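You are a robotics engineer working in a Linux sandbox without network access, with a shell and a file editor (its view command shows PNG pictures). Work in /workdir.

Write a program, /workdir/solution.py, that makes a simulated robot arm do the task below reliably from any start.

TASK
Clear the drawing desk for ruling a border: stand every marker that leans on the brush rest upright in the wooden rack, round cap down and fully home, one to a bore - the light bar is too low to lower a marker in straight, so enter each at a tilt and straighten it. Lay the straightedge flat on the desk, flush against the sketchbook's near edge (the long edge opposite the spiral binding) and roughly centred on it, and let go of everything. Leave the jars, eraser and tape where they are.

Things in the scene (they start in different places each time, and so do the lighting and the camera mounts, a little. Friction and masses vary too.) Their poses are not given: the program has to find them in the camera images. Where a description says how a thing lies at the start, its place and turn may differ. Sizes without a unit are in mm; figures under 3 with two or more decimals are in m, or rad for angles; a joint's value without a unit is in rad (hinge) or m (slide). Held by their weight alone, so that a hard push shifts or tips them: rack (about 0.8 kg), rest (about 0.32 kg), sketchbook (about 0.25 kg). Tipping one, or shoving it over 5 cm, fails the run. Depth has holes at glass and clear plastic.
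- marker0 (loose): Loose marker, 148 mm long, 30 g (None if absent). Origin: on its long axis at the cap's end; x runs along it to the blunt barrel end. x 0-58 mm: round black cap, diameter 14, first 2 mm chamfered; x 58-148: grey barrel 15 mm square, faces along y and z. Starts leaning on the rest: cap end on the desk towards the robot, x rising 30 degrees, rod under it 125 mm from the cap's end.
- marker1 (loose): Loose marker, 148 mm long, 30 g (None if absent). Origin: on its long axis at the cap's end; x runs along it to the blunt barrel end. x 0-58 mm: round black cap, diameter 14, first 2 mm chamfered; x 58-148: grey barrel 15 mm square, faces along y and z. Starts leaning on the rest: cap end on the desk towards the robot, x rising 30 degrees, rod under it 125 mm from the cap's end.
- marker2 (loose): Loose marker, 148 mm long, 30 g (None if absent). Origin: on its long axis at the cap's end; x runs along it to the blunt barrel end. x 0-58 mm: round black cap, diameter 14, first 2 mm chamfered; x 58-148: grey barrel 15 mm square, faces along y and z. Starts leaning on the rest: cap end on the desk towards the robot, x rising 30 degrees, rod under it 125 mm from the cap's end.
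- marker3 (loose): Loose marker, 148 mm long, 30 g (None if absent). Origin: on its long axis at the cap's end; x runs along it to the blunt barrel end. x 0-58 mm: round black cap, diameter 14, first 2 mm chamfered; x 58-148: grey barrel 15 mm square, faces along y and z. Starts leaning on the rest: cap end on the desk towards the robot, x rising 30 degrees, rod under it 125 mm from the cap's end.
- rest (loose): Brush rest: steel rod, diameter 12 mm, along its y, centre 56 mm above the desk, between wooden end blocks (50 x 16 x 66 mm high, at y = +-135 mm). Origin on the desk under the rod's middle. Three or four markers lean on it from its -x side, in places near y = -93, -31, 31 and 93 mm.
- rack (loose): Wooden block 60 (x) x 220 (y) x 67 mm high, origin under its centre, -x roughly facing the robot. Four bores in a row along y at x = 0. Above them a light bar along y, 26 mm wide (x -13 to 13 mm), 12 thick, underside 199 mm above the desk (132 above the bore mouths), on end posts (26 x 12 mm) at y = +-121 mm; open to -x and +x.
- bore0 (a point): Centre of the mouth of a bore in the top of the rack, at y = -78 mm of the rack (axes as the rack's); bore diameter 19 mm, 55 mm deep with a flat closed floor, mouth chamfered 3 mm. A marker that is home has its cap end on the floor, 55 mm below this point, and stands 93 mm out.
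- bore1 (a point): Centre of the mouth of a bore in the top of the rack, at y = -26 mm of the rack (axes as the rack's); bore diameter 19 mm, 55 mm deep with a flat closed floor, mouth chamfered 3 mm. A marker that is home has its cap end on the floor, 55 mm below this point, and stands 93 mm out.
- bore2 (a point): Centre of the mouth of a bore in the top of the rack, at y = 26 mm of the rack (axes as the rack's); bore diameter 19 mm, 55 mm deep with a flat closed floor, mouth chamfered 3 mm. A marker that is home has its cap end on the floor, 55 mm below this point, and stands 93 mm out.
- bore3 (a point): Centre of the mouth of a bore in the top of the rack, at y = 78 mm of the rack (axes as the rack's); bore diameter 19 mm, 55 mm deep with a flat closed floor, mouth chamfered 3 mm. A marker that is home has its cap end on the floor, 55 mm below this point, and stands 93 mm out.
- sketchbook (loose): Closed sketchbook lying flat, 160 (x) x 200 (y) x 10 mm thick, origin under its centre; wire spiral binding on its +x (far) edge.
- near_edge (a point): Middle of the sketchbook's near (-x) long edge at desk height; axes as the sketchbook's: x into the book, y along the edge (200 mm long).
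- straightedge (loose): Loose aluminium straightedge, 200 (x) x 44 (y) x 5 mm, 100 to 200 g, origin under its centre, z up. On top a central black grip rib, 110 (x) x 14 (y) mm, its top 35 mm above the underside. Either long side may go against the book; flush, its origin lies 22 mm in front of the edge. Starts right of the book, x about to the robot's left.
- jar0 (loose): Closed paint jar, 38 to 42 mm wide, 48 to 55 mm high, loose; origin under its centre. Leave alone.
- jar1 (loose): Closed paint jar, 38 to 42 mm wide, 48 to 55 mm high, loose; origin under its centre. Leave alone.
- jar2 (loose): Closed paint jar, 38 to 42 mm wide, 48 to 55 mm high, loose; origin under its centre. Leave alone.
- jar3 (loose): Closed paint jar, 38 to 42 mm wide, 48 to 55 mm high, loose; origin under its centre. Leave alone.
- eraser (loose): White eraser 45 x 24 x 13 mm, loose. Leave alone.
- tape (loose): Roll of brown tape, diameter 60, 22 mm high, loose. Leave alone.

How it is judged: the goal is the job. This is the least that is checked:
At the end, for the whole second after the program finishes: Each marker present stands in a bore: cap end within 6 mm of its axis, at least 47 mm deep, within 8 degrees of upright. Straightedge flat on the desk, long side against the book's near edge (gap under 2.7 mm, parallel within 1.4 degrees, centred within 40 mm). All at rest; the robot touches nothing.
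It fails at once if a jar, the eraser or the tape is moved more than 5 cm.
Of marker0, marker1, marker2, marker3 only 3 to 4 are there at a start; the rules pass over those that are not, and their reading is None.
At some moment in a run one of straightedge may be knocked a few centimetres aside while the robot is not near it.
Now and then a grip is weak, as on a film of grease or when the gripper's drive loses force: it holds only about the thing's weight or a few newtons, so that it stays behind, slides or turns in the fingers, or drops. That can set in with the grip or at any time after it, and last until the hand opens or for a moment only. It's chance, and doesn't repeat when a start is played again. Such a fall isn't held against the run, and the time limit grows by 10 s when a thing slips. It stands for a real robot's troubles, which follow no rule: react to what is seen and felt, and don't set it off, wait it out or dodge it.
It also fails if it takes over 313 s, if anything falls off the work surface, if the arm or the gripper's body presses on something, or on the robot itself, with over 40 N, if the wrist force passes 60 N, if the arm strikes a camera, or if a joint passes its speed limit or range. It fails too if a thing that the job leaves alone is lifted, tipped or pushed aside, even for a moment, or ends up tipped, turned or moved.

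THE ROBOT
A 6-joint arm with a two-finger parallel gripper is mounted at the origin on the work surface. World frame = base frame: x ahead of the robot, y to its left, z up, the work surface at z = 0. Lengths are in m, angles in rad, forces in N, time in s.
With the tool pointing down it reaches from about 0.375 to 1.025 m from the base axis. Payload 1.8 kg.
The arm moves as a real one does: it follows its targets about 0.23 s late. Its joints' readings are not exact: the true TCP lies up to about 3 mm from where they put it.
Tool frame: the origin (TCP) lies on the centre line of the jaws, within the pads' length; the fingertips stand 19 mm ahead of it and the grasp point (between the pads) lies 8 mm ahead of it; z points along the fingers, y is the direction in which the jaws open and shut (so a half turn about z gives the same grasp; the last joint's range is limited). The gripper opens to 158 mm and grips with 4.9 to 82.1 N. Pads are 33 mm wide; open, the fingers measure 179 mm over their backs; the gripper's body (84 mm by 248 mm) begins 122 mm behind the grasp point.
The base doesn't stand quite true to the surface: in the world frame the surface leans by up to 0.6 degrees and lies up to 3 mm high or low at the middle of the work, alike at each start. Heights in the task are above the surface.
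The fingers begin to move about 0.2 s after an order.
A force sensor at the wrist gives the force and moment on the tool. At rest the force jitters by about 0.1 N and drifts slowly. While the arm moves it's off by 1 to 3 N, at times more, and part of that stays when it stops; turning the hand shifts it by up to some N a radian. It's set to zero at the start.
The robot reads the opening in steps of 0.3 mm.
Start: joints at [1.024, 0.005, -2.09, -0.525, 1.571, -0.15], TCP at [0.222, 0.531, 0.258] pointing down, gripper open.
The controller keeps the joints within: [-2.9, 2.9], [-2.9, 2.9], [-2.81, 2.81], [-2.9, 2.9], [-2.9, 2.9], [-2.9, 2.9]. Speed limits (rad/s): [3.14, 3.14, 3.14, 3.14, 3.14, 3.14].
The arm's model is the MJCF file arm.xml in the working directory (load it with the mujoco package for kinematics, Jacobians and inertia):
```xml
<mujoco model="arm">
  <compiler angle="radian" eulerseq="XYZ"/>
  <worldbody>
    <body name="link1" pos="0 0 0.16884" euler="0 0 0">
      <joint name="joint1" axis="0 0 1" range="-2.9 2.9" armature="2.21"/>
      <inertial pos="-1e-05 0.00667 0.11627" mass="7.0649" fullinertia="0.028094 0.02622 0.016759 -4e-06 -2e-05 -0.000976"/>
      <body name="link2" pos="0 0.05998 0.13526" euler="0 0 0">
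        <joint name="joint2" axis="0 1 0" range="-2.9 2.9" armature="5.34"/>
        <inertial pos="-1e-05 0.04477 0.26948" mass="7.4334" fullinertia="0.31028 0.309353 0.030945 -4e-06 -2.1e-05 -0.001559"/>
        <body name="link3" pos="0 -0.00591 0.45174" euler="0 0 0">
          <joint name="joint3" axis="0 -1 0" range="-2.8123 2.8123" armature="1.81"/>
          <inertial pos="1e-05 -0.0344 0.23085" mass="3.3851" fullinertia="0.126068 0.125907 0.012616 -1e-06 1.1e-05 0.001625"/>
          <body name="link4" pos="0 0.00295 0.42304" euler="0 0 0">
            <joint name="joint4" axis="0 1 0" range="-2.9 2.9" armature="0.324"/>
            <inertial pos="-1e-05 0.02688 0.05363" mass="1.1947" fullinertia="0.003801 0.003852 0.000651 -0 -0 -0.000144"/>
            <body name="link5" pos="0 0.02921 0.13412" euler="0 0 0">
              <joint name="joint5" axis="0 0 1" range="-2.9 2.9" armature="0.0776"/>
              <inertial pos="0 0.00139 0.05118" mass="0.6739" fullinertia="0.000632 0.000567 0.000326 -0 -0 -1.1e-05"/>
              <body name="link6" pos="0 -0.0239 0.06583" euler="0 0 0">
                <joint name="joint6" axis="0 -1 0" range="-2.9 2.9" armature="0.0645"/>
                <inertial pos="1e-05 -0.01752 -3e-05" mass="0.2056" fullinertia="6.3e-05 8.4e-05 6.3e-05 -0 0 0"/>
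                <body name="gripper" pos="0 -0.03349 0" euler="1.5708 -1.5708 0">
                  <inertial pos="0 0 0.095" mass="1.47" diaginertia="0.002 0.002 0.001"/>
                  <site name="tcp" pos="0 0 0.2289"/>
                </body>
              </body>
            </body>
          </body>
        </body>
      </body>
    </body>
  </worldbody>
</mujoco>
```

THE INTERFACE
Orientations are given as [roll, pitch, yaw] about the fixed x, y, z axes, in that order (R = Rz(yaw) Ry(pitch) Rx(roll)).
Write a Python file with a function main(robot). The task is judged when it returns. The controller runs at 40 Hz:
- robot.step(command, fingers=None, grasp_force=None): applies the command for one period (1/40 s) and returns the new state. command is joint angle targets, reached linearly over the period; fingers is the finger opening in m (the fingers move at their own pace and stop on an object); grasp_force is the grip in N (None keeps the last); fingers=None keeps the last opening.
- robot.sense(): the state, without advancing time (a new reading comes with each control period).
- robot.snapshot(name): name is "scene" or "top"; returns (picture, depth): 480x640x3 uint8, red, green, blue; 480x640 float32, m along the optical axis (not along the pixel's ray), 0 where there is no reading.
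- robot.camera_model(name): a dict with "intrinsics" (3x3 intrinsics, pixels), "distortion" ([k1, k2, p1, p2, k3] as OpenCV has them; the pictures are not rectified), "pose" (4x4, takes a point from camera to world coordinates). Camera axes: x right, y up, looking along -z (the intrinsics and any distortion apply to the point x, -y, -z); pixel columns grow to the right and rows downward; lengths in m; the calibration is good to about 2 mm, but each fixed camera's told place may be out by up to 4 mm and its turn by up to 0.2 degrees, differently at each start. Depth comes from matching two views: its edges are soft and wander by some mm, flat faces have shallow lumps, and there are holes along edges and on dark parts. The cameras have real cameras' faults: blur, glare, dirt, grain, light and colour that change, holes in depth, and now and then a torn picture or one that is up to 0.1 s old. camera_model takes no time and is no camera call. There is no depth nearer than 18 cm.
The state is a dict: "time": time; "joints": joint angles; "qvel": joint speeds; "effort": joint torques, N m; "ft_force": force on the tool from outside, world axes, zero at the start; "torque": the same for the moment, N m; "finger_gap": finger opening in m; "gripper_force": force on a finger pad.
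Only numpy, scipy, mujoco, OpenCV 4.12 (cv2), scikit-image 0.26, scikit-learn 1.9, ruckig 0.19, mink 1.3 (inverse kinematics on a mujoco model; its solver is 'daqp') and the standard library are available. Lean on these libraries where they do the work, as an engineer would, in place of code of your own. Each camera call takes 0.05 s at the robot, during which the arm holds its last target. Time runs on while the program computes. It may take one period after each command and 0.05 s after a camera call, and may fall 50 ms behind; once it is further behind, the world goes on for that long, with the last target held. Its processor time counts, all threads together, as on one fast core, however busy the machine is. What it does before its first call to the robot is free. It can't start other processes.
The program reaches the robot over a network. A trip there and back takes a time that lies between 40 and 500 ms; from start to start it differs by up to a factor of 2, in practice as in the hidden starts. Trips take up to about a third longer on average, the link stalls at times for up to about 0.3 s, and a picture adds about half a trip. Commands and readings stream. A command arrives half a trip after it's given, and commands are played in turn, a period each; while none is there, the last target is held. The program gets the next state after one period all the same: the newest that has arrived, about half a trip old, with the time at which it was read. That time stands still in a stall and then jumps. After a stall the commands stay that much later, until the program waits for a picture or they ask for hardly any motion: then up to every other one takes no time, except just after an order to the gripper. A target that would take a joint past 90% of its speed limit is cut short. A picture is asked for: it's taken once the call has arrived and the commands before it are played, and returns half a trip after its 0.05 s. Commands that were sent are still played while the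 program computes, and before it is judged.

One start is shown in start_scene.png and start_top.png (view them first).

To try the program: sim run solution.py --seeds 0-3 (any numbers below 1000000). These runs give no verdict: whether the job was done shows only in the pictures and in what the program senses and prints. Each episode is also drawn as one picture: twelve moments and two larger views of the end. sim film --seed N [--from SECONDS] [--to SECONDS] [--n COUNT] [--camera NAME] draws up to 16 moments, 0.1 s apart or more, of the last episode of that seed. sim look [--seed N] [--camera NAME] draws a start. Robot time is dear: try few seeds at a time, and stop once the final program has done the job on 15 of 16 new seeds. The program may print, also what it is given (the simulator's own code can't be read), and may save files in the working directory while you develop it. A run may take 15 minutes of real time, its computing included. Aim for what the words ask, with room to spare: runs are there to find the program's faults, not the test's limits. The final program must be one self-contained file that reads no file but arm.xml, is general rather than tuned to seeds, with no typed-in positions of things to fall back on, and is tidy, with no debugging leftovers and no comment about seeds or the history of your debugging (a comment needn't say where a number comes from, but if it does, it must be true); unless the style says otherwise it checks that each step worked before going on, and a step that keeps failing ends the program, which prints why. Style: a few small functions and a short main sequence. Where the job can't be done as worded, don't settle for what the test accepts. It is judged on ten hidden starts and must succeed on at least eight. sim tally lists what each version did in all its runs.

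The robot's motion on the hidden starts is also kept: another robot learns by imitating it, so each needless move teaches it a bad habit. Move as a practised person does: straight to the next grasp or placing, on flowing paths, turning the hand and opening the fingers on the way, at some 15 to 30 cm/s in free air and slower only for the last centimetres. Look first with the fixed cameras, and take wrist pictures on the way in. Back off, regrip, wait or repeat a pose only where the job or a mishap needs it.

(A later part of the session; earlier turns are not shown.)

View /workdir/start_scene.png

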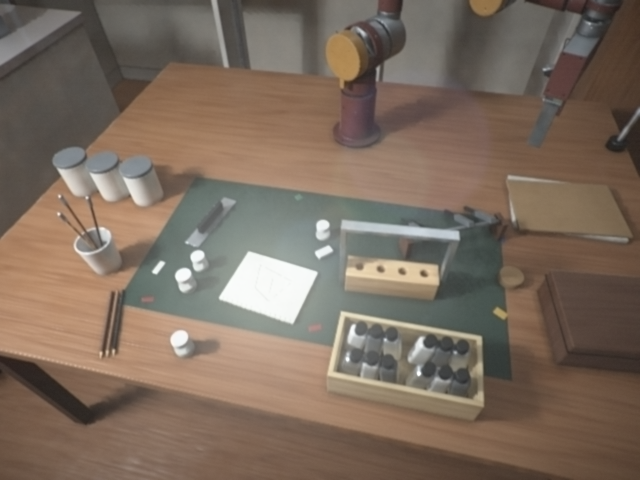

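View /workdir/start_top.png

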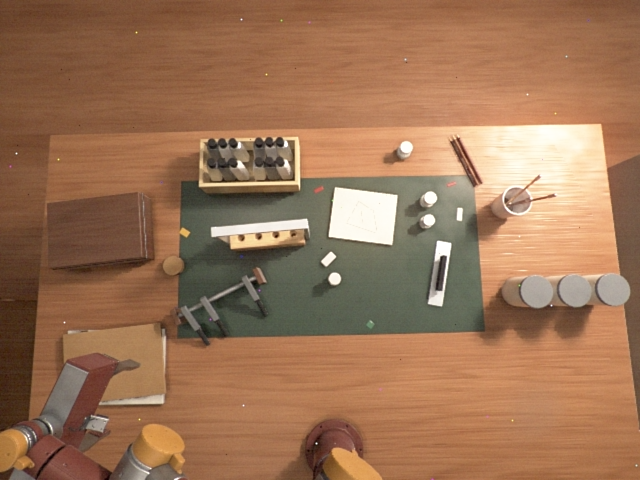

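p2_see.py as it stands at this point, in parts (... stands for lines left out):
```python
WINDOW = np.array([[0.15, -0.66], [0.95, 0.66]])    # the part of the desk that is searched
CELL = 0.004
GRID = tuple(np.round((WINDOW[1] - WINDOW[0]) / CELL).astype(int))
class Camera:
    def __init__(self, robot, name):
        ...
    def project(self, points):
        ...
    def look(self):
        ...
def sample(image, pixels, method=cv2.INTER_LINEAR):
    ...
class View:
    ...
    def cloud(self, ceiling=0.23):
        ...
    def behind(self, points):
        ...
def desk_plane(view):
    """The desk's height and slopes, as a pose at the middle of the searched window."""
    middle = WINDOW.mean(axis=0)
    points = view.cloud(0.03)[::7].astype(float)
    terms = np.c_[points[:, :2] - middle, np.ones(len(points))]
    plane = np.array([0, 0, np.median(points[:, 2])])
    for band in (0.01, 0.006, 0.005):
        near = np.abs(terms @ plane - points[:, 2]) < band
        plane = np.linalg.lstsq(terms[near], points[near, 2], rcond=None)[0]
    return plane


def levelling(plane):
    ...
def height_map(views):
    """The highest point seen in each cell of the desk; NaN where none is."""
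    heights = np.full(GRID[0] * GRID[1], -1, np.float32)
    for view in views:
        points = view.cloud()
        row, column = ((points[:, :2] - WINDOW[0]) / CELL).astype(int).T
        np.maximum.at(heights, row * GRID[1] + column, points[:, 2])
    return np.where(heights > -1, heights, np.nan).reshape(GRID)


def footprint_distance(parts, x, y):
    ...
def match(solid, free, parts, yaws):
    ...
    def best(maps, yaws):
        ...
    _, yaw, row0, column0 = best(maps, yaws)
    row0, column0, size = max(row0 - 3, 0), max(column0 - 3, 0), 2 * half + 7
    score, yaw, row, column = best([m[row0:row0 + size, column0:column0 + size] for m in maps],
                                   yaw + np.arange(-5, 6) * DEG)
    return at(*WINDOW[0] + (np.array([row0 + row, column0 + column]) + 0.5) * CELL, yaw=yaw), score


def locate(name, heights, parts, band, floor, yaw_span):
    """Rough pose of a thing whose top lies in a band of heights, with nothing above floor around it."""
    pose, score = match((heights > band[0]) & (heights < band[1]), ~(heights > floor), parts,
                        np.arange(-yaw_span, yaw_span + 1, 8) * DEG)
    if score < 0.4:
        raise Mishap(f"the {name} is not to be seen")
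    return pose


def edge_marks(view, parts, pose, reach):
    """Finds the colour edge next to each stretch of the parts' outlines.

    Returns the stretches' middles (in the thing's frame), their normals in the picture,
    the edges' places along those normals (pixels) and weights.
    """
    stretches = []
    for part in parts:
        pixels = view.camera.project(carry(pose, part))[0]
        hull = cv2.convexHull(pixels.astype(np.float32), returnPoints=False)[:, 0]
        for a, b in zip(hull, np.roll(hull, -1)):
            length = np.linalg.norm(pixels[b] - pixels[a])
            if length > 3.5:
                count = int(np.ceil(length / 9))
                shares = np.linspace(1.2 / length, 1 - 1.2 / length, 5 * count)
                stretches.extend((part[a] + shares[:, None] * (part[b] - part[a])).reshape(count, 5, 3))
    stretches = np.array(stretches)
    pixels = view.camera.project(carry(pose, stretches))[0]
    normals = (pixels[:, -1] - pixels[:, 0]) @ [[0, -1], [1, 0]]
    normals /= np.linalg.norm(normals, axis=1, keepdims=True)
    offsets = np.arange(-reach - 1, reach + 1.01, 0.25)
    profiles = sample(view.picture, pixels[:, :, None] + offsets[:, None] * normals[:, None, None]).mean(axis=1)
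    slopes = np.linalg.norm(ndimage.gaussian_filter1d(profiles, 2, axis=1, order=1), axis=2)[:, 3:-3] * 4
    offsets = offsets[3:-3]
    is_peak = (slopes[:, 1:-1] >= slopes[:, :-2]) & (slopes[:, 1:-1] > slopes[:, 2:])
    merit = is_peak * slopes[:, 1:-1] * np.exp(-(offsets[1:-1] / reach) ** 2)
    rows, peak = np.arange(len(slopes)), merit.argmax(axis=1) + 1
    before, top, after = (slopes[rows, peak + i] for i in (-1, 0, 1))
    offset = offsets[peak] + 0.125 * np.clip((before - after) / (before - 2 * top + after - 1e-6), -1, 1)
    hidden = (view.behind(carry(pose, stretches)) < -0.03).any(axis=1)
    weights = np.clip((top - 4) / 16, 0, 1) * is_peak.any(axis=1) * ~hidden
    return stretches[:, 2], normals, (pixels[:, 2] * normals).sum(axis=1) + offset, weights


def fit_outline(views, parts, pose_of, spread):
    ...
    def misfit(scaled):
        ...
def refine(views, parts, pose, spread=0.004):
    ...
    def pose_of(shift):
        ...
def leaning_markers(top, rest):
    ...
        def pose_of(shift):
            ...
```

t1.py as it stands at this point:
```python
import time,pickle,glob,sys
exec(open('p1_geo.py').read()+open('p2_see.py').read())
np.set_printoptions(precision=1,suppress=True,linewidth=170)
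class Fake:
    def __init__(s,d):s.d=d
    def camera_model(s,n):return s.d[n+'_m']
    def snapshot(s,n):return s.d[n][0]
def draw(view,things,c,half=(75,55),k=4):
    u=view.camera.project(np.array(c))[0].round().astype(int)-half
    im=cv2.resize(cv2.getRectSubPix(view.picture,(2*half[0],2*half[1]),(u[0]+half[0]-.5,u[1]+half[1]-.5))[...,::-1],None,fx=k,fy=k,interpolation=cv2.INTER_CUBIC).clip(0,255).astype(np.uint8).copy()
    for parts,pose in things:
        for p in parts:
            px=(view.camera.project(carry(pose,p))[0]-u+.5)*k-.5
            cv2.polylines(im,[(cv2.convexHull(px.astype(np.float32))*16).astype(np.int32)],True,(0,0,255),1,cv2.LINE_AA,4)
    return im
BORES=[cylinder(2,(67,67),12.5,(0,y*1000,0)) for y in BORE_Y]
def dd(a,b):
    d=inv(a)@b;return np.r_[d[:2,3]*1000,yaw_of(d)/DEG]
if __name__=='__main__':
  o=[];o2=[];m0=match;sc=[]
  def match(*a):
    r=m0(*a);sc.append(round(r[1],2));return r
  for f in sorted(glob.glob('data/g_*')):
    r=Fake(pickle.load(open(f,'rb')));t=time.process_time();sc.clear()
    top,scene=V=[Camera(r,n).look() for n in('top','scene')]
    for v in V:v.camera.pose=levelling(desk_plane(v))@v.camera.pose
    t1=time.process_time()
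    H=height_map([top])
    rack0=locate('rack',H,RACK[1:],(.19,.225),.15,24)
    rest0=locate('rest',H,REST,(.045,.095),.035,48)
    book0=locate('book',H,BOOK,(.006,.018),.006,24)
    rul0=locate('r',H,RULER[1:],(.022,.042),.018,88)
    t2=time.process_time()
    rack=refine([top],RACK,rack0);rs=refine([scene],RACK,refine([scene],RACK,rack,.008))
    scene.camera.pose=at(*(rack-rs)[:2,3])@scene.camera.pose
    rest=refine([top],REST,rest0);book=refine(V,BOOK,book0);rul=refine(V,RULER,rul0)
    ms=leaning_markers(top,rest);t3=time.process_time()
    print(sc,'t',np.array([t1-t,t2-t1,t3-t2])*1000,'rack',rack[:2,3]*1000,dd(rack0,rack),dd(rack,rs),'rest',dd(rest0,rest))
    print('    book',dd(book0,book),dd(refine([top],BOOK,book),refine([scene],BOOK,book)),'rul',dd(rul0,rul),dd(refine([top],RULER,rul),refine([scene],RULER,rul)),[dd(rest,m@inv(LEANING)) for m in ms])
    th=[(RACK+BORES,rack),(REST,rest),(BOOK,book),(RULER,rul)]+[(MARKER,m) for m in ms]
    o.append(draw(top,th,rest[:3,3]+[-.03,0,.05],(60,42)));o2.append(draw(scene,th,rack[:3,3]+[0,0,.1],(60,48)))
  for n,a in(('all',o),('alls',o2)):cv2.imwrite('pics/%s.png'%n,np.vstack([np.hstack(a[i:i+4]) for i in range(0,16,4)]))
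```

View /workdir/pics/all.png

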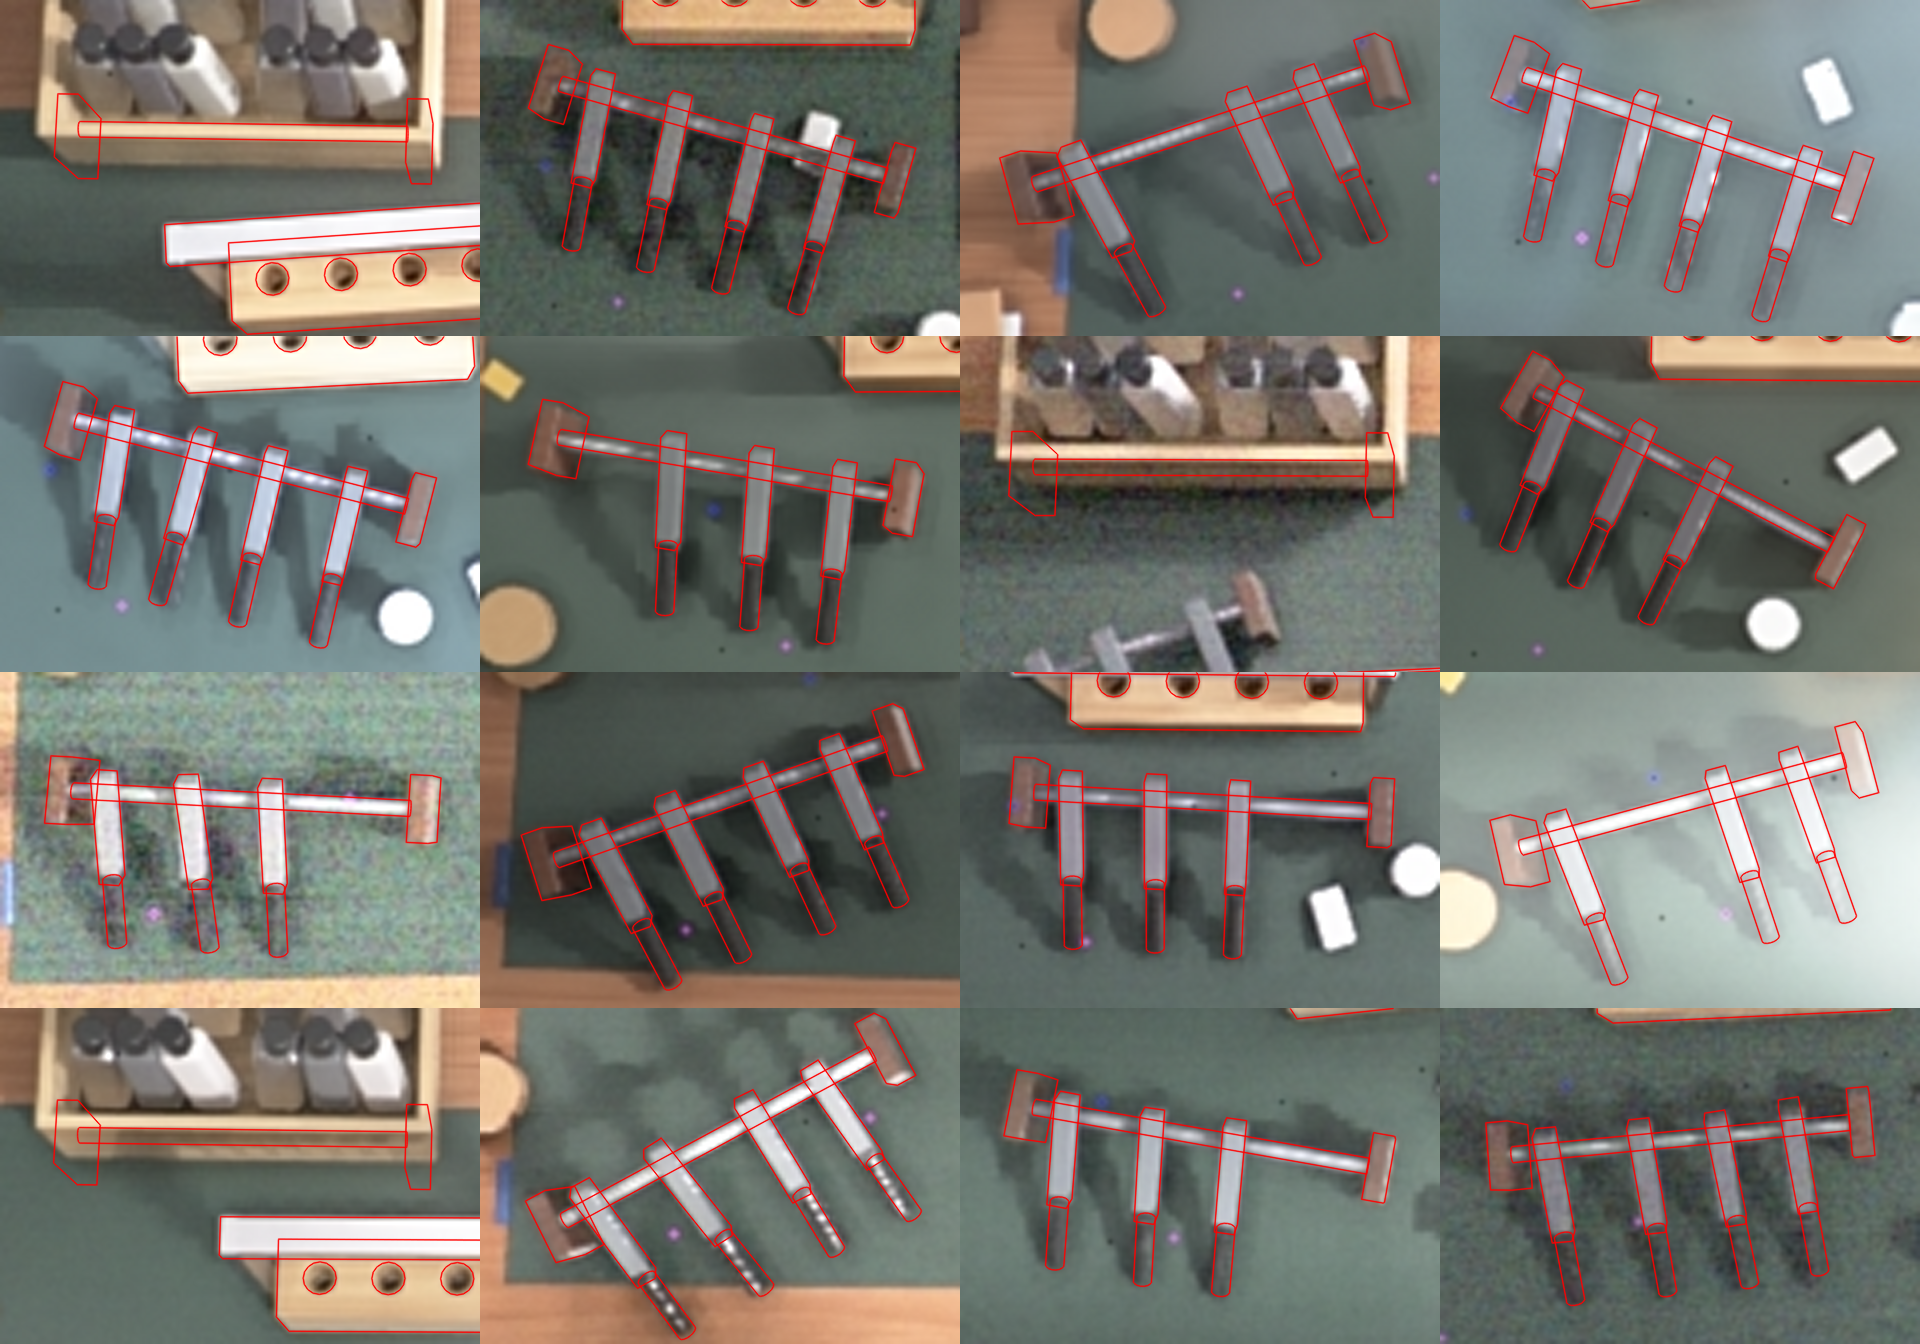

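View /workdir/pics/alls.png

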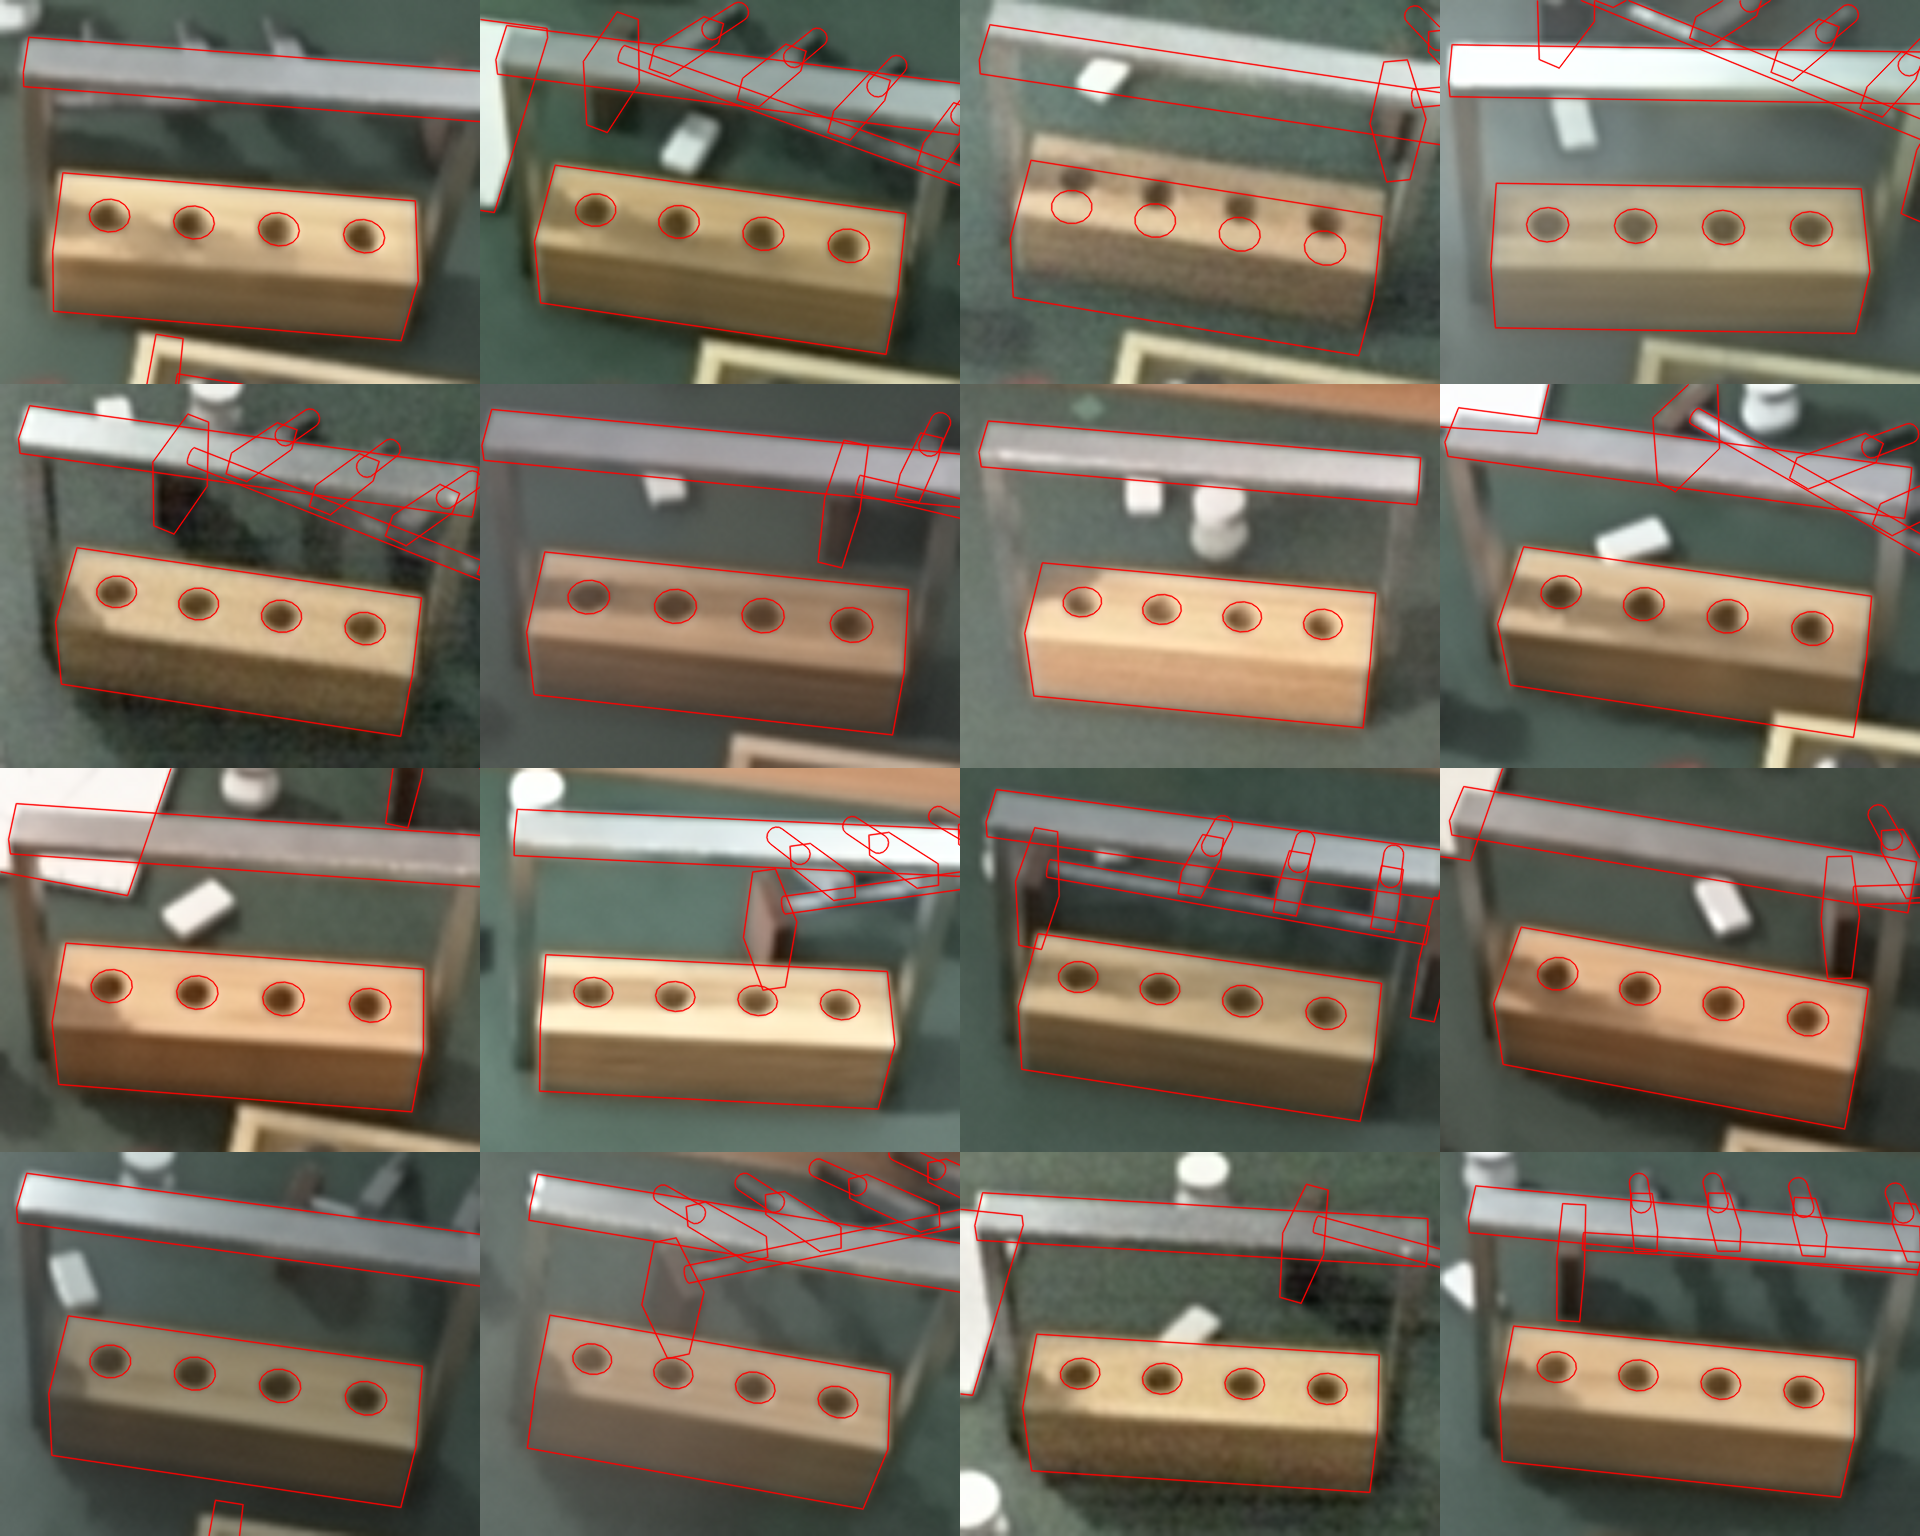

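```bash
cd /workdir; python - <<'E'
s=open('p2_see.py').read()
s=s.replace("~(heights > floor), parts,","heights < floor, parts,")
s=s.replace('''    return np.where(heights > -1, heights, np.nan).reshape(GRID)''','''    heights = heights.reshape(GRID)
    heights = np.where(heights > -1, heights, cv2.dilate(heights, np.ones((3, 3))))
    return np.where(heights > -1, heights, np.nan)''')
s=s.replace('''def locate(name, heights, parts, band, floor, yaw_span):
    """Rough pose of a thing whose top lies in a band of heights, with nothing above floor around it."""
    pose, score = match((heights > band[0]) & (heights < band[1]), heights < floor, parts,
''','''def locate(name, heights, parts, band, floor, yaw_span):
    """Rough pose of a thing whose top lies in a band of heights, with nothing above floor around it."""
    taken = (heights > floor) | (cv2.dilate(np.nan_to_num(heights), np.ones((5, 5))) > band[1] + 0.005)
    pose, score = match((heights > band[0]) & (heights < band[1]), ~taken, parts,
''')
s=s.replace('''    stretches = []
''','''    stretches, lengths = [], []
''')
s=s.replace('''            if length > 3.5:
                count = int(np.ceil(length / 9))
                shares = np.linspace(1.2 / length, 1 - 1.2 / length, 5 * count)
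''','''            if length > 0.7:
                count, corner = int(np.ceil(length / 9)), min(1.2 / length, 0.3)
                shares = np.linspace(corner, 1 - corner, 5 * count)
                lengths += [length / count] * count
''')
s=s.replace("is_peak.any(axis=1) * ~hidden","is_peak.any(axis=1) * ~hidden * np.sqrt(np.array(lengths) / 9)")
s=s.replace("points = view.cloud(0.03)[::7]","points = view.cloud(0.03)[::7]").replace('"""The desk\'s height and slopes, as a pose at the middle of the searched window."""','"""The desk\'s slopes along x and y and its height at the middle of the searched window."""')
open('p2_see.py','w').write(s)
s=open('t1.py').read()
s=s.replace("rs=refine([scene],RACK,refine([scene],RACK,rack,.008))","rs=refine([scene],RACK,locate('rack',height_map([scene]),RACK[1:],(.19,.225),.15,24))")
s=s.replace("H,REST,(.045,.095),.035","H,REST,(.045,.09),.035")
s=s.replace("    print('    book'","    print('    hts',[np.nanmedian(v.behind(carry(rack,[[.02,y,.067] for y in np.linspace(-.1,.1,50)]+[[0,y,.211] for y in np.linspace(-.1,.1,50)])).reshape(2,50),axis=1)*1000 for v in V],'    book'").replace(",[dd(rest,m@inv(LEANING)) for m in ms])",",len(ms))")
open('t1.py','w').write(s)
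E
OPENBLAS_NUM_THREADS=1 python t1.py
```

```text
[0.83, 0.76, 0.87, 0.94, 0.77] t [ 26.4 162.9  88. ] rack [688.6 129.8] [-3.8 -3.8  0. ] [-5.1  3.1  0. ] rest [-0.6 -1.4 -1.1]
    hts [array([-141.4,   -0.2]), array([-0.6, -1.2])]     book [ 0.5 -3.  -0.1] [-0.7 -2.1  0.1] rul [ 1.2 -1.7  2. ] [ 1.6 -3.5  0.7] 3
[0.76, 0.75, 0.9, 0.93, 0.65] t [ 23.3 160.3  92.1] rack [696.7  84. ] [-3.3 -1.9 -0.1] [-3.4  3.4 -0.4] rest [-3.9 -2.4 -0.8]
    hts [array([-103.1,    0.3]), array([1.2, 2.4])]     book [ 1.3  1.  -1.6] [-3.9  0.1  0.2] rul [-0.3  2.1  1. ] [-0.3  1.1  0.2] 4
[0.82, 0.71, 0.91, 0.92, 0.72] t [ 21.4 163.2  87.9] rack [679.6 116.6] [-0.4 -1.4  0.4] [-12.9  -0.5  -0.4] rest [-0.1 -3.5  0.2]
    hts [array([-145. ,    2.1]), array([ 0.5, -1.2])]     book [-0.2 -1.2  1.2] [-0.7 -3.3 -0.1] rul [-0.2 -1.3  2.1] [-1.2 -3.7 -0. ] 3
[0.79, 0.72, 0.87, 0.93, 0.74] t [ 19.4 156.4  97.9] rack [692.8 106.4] [-3.6 -3.1  0.1] [ 1.6 -6.6 -0.2] rest [-2.6 -2.4  0.1]
    hts [array([-107.7,   -0.6]), array([ 1.4, -0. ])]     book [ 1.3 -0.4 -0.8] [-3.2 -0.5  0.2] rul [0.3 2.9 0.9] [0.2 1.6 0.5] 4
[0.9, 0.71, 0.89, 0.9, 0.69] t [ 19.7 163.6  86.5] rack [655.8  44.5] [-4.1  2.7 -0.8] [ 1.5 -1.8  0.4] rest [ 1.2 -2.7  0.2]
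    hts [array([-145.1,    0.8]), array([0.1, 1.1])]     book [-2.5  0.4 -0.1] [-1.  -0.7  0.3] rul [-1.1 -0.6 -0.8] [-3.1 -1.7  0.2] 4
[0.79, 0.8, 0.93, 0.93, 0.74] t [ 21.3 160.   84.6] rack [689.4  66.1] [-2.6  0.2 -0.1] [-0.   2.5  0. ] rest [-0.1 -2.4 -0.2]
    hts [array([-108.3,    0.3]), array([-0.1,  1.7])]     book [-1.9  1.6  0.3] [-5.6  0.8 -0.1] rul [-0.6  1.4 -1.3] [-1.4  0.6  0.6] 3
[0.9, 0.75, 0.89, 0.92, 0.7] t [ 19.4 158.8  84. ] rack [601.1  12.5] [-3.  -1.3 -0.7] [3.1 1.4 0.2] rest [-3.6 -3.6 -1. ]
    hts [array([-145.5,   -0.5]), array([1.7, 0.7])]     book [-1.4  1.4 -0.4] [-0.3 -0.9 -0. ] rul [2.3 1.4 0.4] [ 1.4  0.5 -0.1] 3
[0.72, 0.73, 0.89, 0.91, 0.73] t [ 25.6 158.1  82.9] rack [711.1  20.1] [-1.  -1.9 -0.5] [-3.2  1.   0.3] rest [ 0.  -5.8 -0.1]
    hts [array([-117.4,    0.4]), array([ 0.1, -0.9])]     book [-1.3 -0.9 -0.2] [ 0.3 -2.3 -0.2] rul [1.  1.8 0.4] [ 1.4 -2.7 -0.6] 3
[0.8, 0.75, 0.88, 0.92, 0.74] t [ 18.9 157.4  83.3] rack [705.   74.5] [-3.4 -3.1 -0.6] [-11.2   2.4   0.3] rest [ 2.  -4.   0.6]
    hts [array([-130. ,   -0.3]), array([-0.4, -1. ])]     book [-1.3 -2.8 -1.9] [ 2.8  1.5 -0.3] rul [-1.8  0.5  0.8] [ 4.6 -1.3 -0.4] 3
[0.86, 0.73, 0.9, 0.93, 0.7] t [ 20.6 156.6  94. ] rack [609.  145.4] [-3.1 -0.3 -0.3] [-3.   1.2  0.1] rest [-3.1 -5.2  0.1]
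    hts [array([-145.3,   -0.5]), array([ 0.2, -1.6])]     book [ 1.8 -0.5  1.2] [ 0.2 -2.1  0.2] rul [ 2.1  1.5 -2.7] [ 0.1 -3.   0.5] 4
[0.84, 0.75, 0.88, 0.89, 0.67] t [ 18.8 159.4  85.6] rack [632.4  93.1] [-3.6 -0.7 -1.1] [3.1 3.9 0.3] rest [ 2.  -3.8  0. ]
    hts [array([-144.6,    1.6]), array([-0.8,  2. ])]     book [-0.5 -0.9 -1.1] [-2.4  0.1  0.1] rul [-4.9  2.2 -1.1] [0.3 2.2 1.8] 3
[0.87, 0.75, 0.87, 0.9, 0.7] t [ 30.  153.5  84. ] rack [685.8  39. ] [-2.2  1.   0.1] [ 1.1 -1.4  0.2] rest [-1.3 -2.6 -0.2]
    hts [array([-142.5,   -0.1]), array([ 1. , -0.1])]     book [-3.6 -2.8 -0.6] [-0.5 -0.1 -0.1] rul [0.1 2.  0.8] [-1.5  0.5  0.1] 3
[0.79, 0.69, 0.9, 0.92, 0.74] t [ 19.1 156.8  93.1] rack [674.7  97.3] [-5.3 -4.7  0.5] [ 0.2 -1.5 -0.1] rest [-1.  -1.6  0.7]
    hts [array([-130.2,   -0.2]), array([0.4, 0.5])]     book [1.6 1.2 1.7] [-1.1 -0.7 -0.1] rul [ 3.4  2.2 -1. ] [-1.2  0.6 -0.2] 4
[0.87, 0.73, 0.9, 0.9, 0.71] t [ 22.8 155.1  91.4] rack [602.8 218.6] [-1.5 -7.4 -0.6] [ 1.8 -1.9  0.3] rest [-4.9 -5.4 -0.1]
    hts [array([-144.3,    0.9]), array([0.8, 2.3])]     book [-3.5  0.7 -0.5] [-1.8  0.   0.2] rul [ 0.5  2.2 -1.5] [-4.9  0.4  0.8] 4
[0.87, 0.77, 0.91, 0.91, 0.72] t [ 18.2 150.4  84.7] rack [653.1   4. ] [-3.1 -1.5 -0.4] [-1.5 -0.5 -0.1] rest [ 0.6 -3.3  0.3]
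    hts [array([-146.5,   -1. ]), array([-0.3, -0.8])]     book [-3.8  0.1 -0.2] [-0.4  0.3  0.3] rul [ 0.4  2.3 -1.8] [ 1.2  1.6 -0.2] 3
[0.89, 0.75, 0.89, 0.9, 0.72] t [ 22.8 155.8  92.5] rack [648.5 126.8] [-3.6 -3.1  0.1] [-5.7 -0.5  0. ] rest [-2.3 -4.1  0.4]
    hts [array([-145.7,    0.6]), array([0.5, 0.3])]     book [-3.4 -1.7  0.6] [-3.8 -1.3  0.2] rul [ 0.4 -0.4 -0.2] [ 3.7 -0.9 -0.2] 4
```

```bash
cd /workdir; python - <<'E'
s=open('p2_see.py').read()
s=s.replace('''    heights = heights.reshape(GRID)
    heights = np.where(heights > -1, heights, cv2.dilate(heights, np.ones((3, 3))))
    return np.where(heights > -1, heights, np.nan)''','''    return np.where(heights > -1, heights, np.nan).reshape(GRID)''')
s=s.replace('''    weights = np.clip((top - 4)''','''    # An edge on the desk is easily mistaken for that of a shadow or of the lit face above it.
    trust = np.where(carry(pose, stretches[:, 2])[:, 2] < 0.001, 0.3, 1)
    weights = trust * np.clip((top - 4)''')
open('p2_see.py','w').write(s)
E
OPENBLAS_NUM_THREADS=1 python t1.py | sed 's/hts.*book/book/; s/ t \[[^]]*\]//' | paste - -
cat > p3_arm.py <<'E'

# ---------------------------------------------------------------- the arm

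PERIOD = 0.025
FAST, BRISK, SLOW, CREEP = 0.28, 0.14, 0.045, 0.02    # m/s
TURN_RATE, JOINT_RATE = 1.3, 1.6                      # rad/s
GRASP_POINT = at(z=0.008)
DOWN = np.diag([1.0, -1, -1, 1])


def between(start, end, shares):
    poses = np.tile(np.eye(4), (len(shares), 1, 1))
    poses[:, :3, :3] = Slerp([0, 1], Rotation.from_matrix([start[:3, :3], end[:3, :3]]))(shares).as_matrix()
    poses[:, :3, 3] = start[:3, 3] + np.outer(shares, end[:3, 3] - start[:3, 3])
    return poses


def separation(a, b):
    """Distance and angle between two poses."""
    cosine = (np.trace(a[:3, :3].T @ b[:3, :3]) - 1) / 2
    return np.linalg.norm(a[:3, 3] - b[:3, 3]), np.arccos(np.clip(cosine, -1, 1))


class Arm:
    def __init__(self, robot):
        self.model = mujoco.MjModel.from_xml_path("arm.xml")
        self.configuration = mink.Configuration(self.model)
        self.task = mink.FrameTask("tcp", "site", position_cost=1.0, orientation_cost=0.3)
        self.limits = [mink.ConfigurationLimit(self.model)]
        self.robot, self.state = robot, robot.sense()
        self.target = np.array(self.state["joints"])
        self.base = np.eye(4)

    def hand_at(self, joints):
        self.configuration.update(joints)
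        return self.base @ self.configuration.get_transform_frame_to_world("tcp", "site").as_matrix() @ GRASP_POINT

    @property
    def hand(self):
        return self.hand_at(self.state["joints"])

    def joints_for(self, hand, joints):
        self.configuration.update(joints)
        self.task.set_target(mink.SE3.from_matrix(inv(self.base) @ hand @ inv(GRASP_POINT)))
        for _ in range(30):
            step = mink.solve_ik(self.configuration, [self.task], 1.0, "daqp", damping=1e-6, limits=self.limits)
            self.configuration.integrate_inplace(step, min(1.0, 0.4 / (np.abs(step).max() + 1e-9)))
            if np.abs(step).max() < 0.01:
                break
        joints = self.configuration.q
        if separation(self.hand_at(joints), hand)[0] > 0.001:
            raise Mishap("a pose is out of reach")
        return joints

    def plan(self, legs):
        """Joint targets for straight legs (hand pose, speed) with rounded corners, and when each leg starts."""
        pose, knots, times, starts = self.hand_at(self.target), [self.target], [0.0], []
        for goal, speed in legs:
            distance, angle = separation(pose, goal)
            duration = max(distance / speed, angle / TURN_RATE, PERIOD)
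            count = int(np.ceil(max(distance / 0.03, angle / 0.15, 1)))
            starts.append(int(times[-1] / PERIOD))
            for hand in between(pose, goal, np.arange(1, count + 1) / count):
                knots.append(self.joints_for(hand, knots[-1]))
                times.append(times[-1] + max(duration / count, np.abs(knots[-1] - knots[-2]).max() / JOINT_RATE))
            pose = goal
        window = np.hanning(17)
        ticks = np.arange(-len(window), times[-1] / PERIOD + len(window)) * PERIOD
        return np.array([np.convolve(np.interp(ticks, times, joint), window / window.sum(), "valid")
                         for joint in np.transpose(knots)]).T[2:], starts

    def step(self, target, fingers=None, force=None):
        self.target = target
        self.state = self.robot.step(target, fingers, force)

    def move(self, legs, opening=None, from_leg=0, stop=None):
        """Follows the legs, setting the fingers on the way. Returns False if stop() ended it early."""
        path, starts = self.plan(legs)
        for tick, target in enumerate(path):
            self.step(target, opening if tick == starts[from_leg] else None)
            if stop and stop():
                return False
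        return True

    def wait(self, done, limit):
        for _ in range(int(limit / PERIOD)):
            if done():
                return True
            self.step(self.target)
        return done()

    def settle(self, within=0.001):
        goal = self.hand_at(self.target)
        self.wait(lambda: separation(self.hand, goal)[0] < within, 1.2)

    def grip(self, width, force):
        """Closes the fingers on a thing; raises if they do not stop at its width."""
        self.step(self.target, 0.0, force)
        self.wait(lambda: self.state["finger_gap"] < width + 0.002 and self.state["gripper_force"] > force / 2, 1.5)
        if not self.holds(width):
            raise Mishap("the fingers did not close on the thing")

    def holds(self, width):
        return abs(self.state["finger_gap"] - width) < 0.003

    def release(self, opening):
        self.step(self.target, opening)
        if not self.wait(lambda: self.state["finger_gap"] > opening - 0.006, 2.0):
            raise Mishap("the fingers do not open")

E
cat > p4_try.py <<'E'
BODY_FACE, BODY_BACK = 0.028, -0.235
def main(robot):
    arm=Arm(robot)
    top,scene=V=[Camera(robot,n).look() for n in('top','scene')]
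    Ls=[levelling(desk_plane(v)) for v in V]
    for v,L in zip(V,Ls):v.camera.pose=L@v.camera.pose
    H=height_map([top])
    rack=refine([top],RACK,locate('rack',H,RACK[1:],(.19,.225),.15,24))
    rs=refine([scene],RACK,locate('rack',height_map([scene]),RACK[1:],(.19,.225),.15,24))
    d=(rack-rs)[:2,3]; scene.camera.pose=at(*d)@scene.camera.pose
    arm.base=at(*d/2)@between(*Ls,np.array([.5]))[0]
    rest=refine([top],REST,locate('rest',H,REST,(.045,.09),.035,48))
    ms=leaning_markers(top,rest)
    NOTE(cams=[v.camera.pose for v in V],rack=rack,rest=rest,ms=ms,base=arm.base)
    for i,m in enumerate(ms):
        phi=8*DEG
        hold=at(x=.088)@pitched(-30*DEG-phi)@DOWN
        g=m@hold
        arm.move([(at(z=.07)@g,FAST),(at(z=.02)@g,BRISK),(g,SLOW*1.5)],.04)
        arm.grip(.015,8)
        NOTE(pick=arm.hand,gap=arm.state['finger_gap'],f=arm.state['gripper_force'])
        def P(x,d,t): return rack@at(x/1000,BORE_Y[i],RACK_TOP-d/1000)@pitched((90+t)*DEG)@hold
        arm.move([(at(z=.06)@g,BRISK),(P(-45,-45,10),FAST),(P(-6,-12,15),BRISK)])
        arm.settle()
        vs=[v.camera.look() for v in V]
        NOTE(hover=arm.hand,hold=hold,i=i)
        f0=arm.state['ft_force']
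        ok=arm.move([(P(0,-4,15),SLOW),(P(.8,6,13.5),CREEP),(P(1.3,16,11.5),CREEP),(P(1.5,22,9),CREEP),(P(1.3,29,4.5),CREEP),(P(0,38,0),SLOW),(P(0,50,0),SLOW)],stop=lambda:np.linalg.norm(arm.state['ft_force']-f0)>6)
        print(i,ok,arm.state['ft_force']-f0,arm.state['time'])
        if not ok: return
        arm.release(.032)
        vs=[v.camera.look() for v in V]
        NOTE(home=arm.hand)
        h=arm.hand_at(arm.target)
        arm.move([(h@at(z=-.06),BRISK)])
E
cat > rec.py <<'E'

import pickle as _p, time as _t, traceback as _tb
_L=[]
def NOTE(**k): _L.append(('note',k))
class _Rec:
    def __init__(s,r): s.r=r
    def sense(s): return s.r.sense()
    def camera_model(s,n): return s.r.camera_model(n)
    def step(s,c,f=None,g=None):
        st=s.r.step(c,f,g); _L.append(('step',np.array(c),f,g,st)); return st
    def snapshot(s,n):
        o=s.r.snapshot(n); _L.append(('snap',n,o,s.r.sense())); return o
_main=main
def main(robot):
    np.set_printoptions(precision=2,suppress=True,linewidth=200)
    ms={n:robot.camera_model(n) for n in('top','scene')}
    name='data/r_%d.pkl'%(ms['top']['pose'][0,3]*1e6)
    print(name)
    try: _main(_Rec(robot))
    except Exception: print(_tb.format_exc())
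    finally: _p.dump((ms,_L),open(name,'wb'))
E
cat p1_geo.py p2_see.py p3_arm.py p4_try.py rec.py > dev.py; sim run dev.py --seeds 0-2
```

```text
[0.81, 0.55, 0.85, 0.92, 0.8] rack [688.3 129.8] [-0.1 -4.2 -0.1] [-4.8  3.1  0.1] rest [-0.6  1.5 -0.1]	    book [ 0.9 -3.7 -0.1] [-1.8 -2.8 -0. ] rul [ 1.2 -1.7  1.9] [ 1.1 -2.6  0.5] 0
[0.78, 0.76, 0.89, 0.88, 0.74] rack [696.7  84. ] [-3.4 -2.  -0.1] [-3.1  3.3 -0.4] rest [-0.  -1.5 -0.7]	    book [ 1.2  0.9 -1.5] [-1.8  0.7  0.2] rul [0.  2.2 1.3] [0.3 1.4 0.3] 4
[0.77, 0.7, 0.9, 0.78, 0.77] rack [679.9 116.6] [-0.1 -1.4  0.5] [-13.   -0.5  -0.4] rest [-2.1 -2.5  0.4]	    book [ 0.5 -1.1  1.2] [-0.9 -3.6  0. ] rul [ 3.4 -2.6  2. ] [ 0.6 -2.4  0.6] 3
[0.8, 0.71, 0.85, 0.87, 0.8] rack [693.  106.5] [ 0.5 -3.6  0. ] [ 1.5 -6.7 -0.2] rest [ 1.1 -1.1  0.2]	    book [ 2.2  0.5 -0.8] [-0.4  2.9  0. ] rul [2.4 0.1 1.1] [0.6 2.9 0.2] 4
[0.84, 0.68, 0.87, 0.82, 0.75] rack [655.9  44.6] [-0.1 -1.4  0.2] [ 1.5 -1.9  0.5] rest [ 1.  -1.7 -0.2]	    book [-0.1  0.5 -0.1] [-0.2  1.6  0.1] rul [-1.4 -0.8 -0.2] [-3.4 -2.5 -0.5] 4
[0.81, 0.73, 0.91, 0.78, 0.78] rack [689.7  66.1] [-2.3  0.2 -0.1] [-0.3  2.5 -0. ] rest [-0.1 -2.8 -0.2]	    book [-1.5  1.3 -0.6] [-1.7  2.4 -0.2] rul [-4.3  0.7 -0.2] [-1.2  2.1  0.5] 3
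[0.83, 0.58, 0.89, 0.93, 0.75] rack [600.9  12.5] [ 0.8 -1.6 -0.6] [3.6 1.4 0.1] rest [-3.8 -0.8  0.3]	    book [-1.4 -2.7 -0.4] [-1.4 -0.1 -0. ] rul [-1.6  0.9  0.5] [1.4 0.2 0.2] 0
[0.77, 0.74, 0.88, 0.81, 0.78] rack [709.2  19.9] [-2.8  1.9  0.4] [-1.2  1.1  0.5] rest [ 1.7 -0.5 -0.1]	    book [-1.8 -1.3 -0.2] [-0.9 -2.1  0.2] rul [-0.5 -1.7  2.3] [ 4.  -1.9 -0.9] 3
[0.81, 0.77, 0.88, 0.84, 0.79] rack [705.4  74.6] [ 1.  -3.6 -0.6] [-11.6   2.4   0.2] rest [ 1.7 -0.5 -0.4]	    book [ 0.9 -3.6 -1.9] [-2.3  1.7  0.1] rul [ 1.3 -2.1  0.9] [ 2.9 -1.9 -0.5] 3
[0.83, 0.72, 0.89, 0.83, 0.73] rack [608.8 145.3] [ 0.7 -0.7 -0.3] [-3.   1.4  0.1] rest [-1.1 -1.8 -0.2]	    book [ 1.9 -1.   1.2] [-0.9 -3.4  0.1] rul [ 1.3 -1.6 -3. ] [ 1.  -3.5  0.9] 4
[0.78, 0.75, 0.87, 0.8, 0.72] rack [632.2  93.1] [ 0.2 -0.9 -1.1] [3.2 3.9 0.3] rest [ 1.7 -0.   0. ]	    book [ 0.4 -0.9 -1. ] [-0.6  1.6  0.1] rul [ 1.1 -0.1  0.5] [-0.7  4.3  2.1] 3
[0.83, 0.73, 0.87, 0.85, 0.77] rack [686.  39.] [2.  1.  1.1] [ 1.  -1.5  0.2] rest [-0.4  1.2 -0.1]	    book [-1.3 -2.6  0.4] [-0.  -0.1  0. ] rul [ 0.2 -1.6  0.8] [-0.9  1.2  0.5] 3
[0.77, 0.69, 0.89, 0.84, 0.78] rack [674.9  97.3] [-1.1 -0.7 -0.5] [ 0.1 -1.5 -0. ] rest [ 1.  -1.4  0.2]	    book [2.4 1.4 1.7] [-1.5  0.9  0. ] rul [-0.8 -1.5 -0.8] [-3.2 -0.4 -0.8] 4
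[0.84, 0.71, 0.9, 0.84, 0.75] rack [602.9 218.6] [-1.2 -3.3 -0.6] [ 1.8 -2.   0.4] rest [-3.  -2.3 -0.1]	    book [-1.8  0.  -0.5] [-1.5  1.   0.1] rul [-0.4  2.3 -0.2] [-5.5 -4.8 -1.7] 4
[0.81, 0.75, 0.9, 0.86, 0.77] rack [653.   4.] [ 0.7 -2.1 -0.4] [-1.3 -0.4  0. ] rest [0.1 0.4 0.2]	    book [-1.5 -0.6 -0.4] [-2.5  1.6  0.1] rul [-0.4 -0.8 -0.5] [-1.8  0.9  0. ] 3
[0.82, 0.77, 0.88, 0.82, 0.77] rack [648.7 126.8] [ 0.6 -3.2  0. ] [-5.3 -0.5  0.2] rest [ 1.3 -0.   0.5]	    book [-3.3 -1.9  0.6] [-1.6 -1.   0.2] rul [ 1.3 -3.9  0.9] [-1.9 -1.1 -0. ] 4
seed 0: ran (4.7 s, 0.18 s of it while the program computed)
  peaks (forces smoothed over 0.04 s; joint_speed as a share of its limit): {'wrist_N': 6.64, 'joint_speed': 0.16}
  printed:
    data/r_468853.pkl
    Traceback (most recent call last):
      File "/workdir/dev.py", line 444, in main
        try: _main(_Rec(robot))
             ~~~~~^^^^^^^^^^^^^
      File "/workdir/dev.py", line 413, in main
        arm.move([(at(z=.06)@g,BRISK),(P(-45,-45,10),FAST),(P(-6,-12,15),BRISK)])
        ~~~~~~~~^^^^^^^^^^^^^^^^^^^^^^^^^^^^^^^^^^^^^^^^^^^^^^^^^^^^^^^^^^^^^^^^^
      File "/workdir/dev.py", line 358, in move
        path, starts = self.plan(legs)
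                       ~~~~~~~~~^^^^^^
      File "/workdir/dev.py", line 344, in plan
        knots.append(self.joints_for(hand, knots[-1]))
                     ~~~~~~~~~~~~~~~^^^^^^^^^^^^^^^^^
      File "/workdir/dev.py", line 332, in joints_for
        raise Mishap("a pose is out of reach")
    program.Mishap: a pose is out of reach
seed 1: ran (9.96 s, 0.19 s of it while the program computed)
  peaks (forces smoothed over 0.04 s; joint_speed as a share of its limit): {'wrist_N': 5.99, 'joint_speed': 0.51}
  printed:
    data/r_454028.pkl
    0 False [-1.56 -1.8   6.93] 8.575
seed 2: ran (5.35 s, 0.19 s of it while the program computed)
  peaks (forces smoothed over 0.04 s; joint_speed as a share of its limit): {'wrist_N': 6.2, 'joint_speed': 0.19}
  printed:
    data/r_463732.pkl
    Traceback (most recent call last):
      File "/workdir/dev.py", line 444, in main
        try: _main(_Rec(robot))
             ~~~~~^^^^^^^^^^^^^
      File "/workdir/dev.py", line 413, in main
        arm.move([(at(z=.06)@g,BRISK),(P(-45,-45,10),FAST),(P(-6,-12,15),BRISK)])
        ~~~~~~~~^^^^^^^^^^^^^^^^^^^^^^^^^^^^^^^^^^^^^^^^^^^^^^^^^^^^^^^^^^^^^^^^^
      File "/workdir/dev.py", line 358, in move
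        path, starts = self.plan(legs)
                       ~~~~~~~~~^^^^^^
      File "/workdir/dev.py", line 344, in plan
        knots.append(self.joints_for(hand, knots[-1]))
                     ~~~~~~~~~~~~~~~^^^^^^^^^^^^^^^^^
      File "/workdir/dev.py", line 332, in joints_for
        raise Mishap("a pose is out of reach")
    program.Mishap: a pose is out of reach
seed 0 drawn, picture: /workdir/pics/film_20_0.png
seed 1 drawn, picture: /workdir/pics/film_20_1.png
seed 2 drawn, picture: /workdir/pics/film_20_2.png
3 run
```

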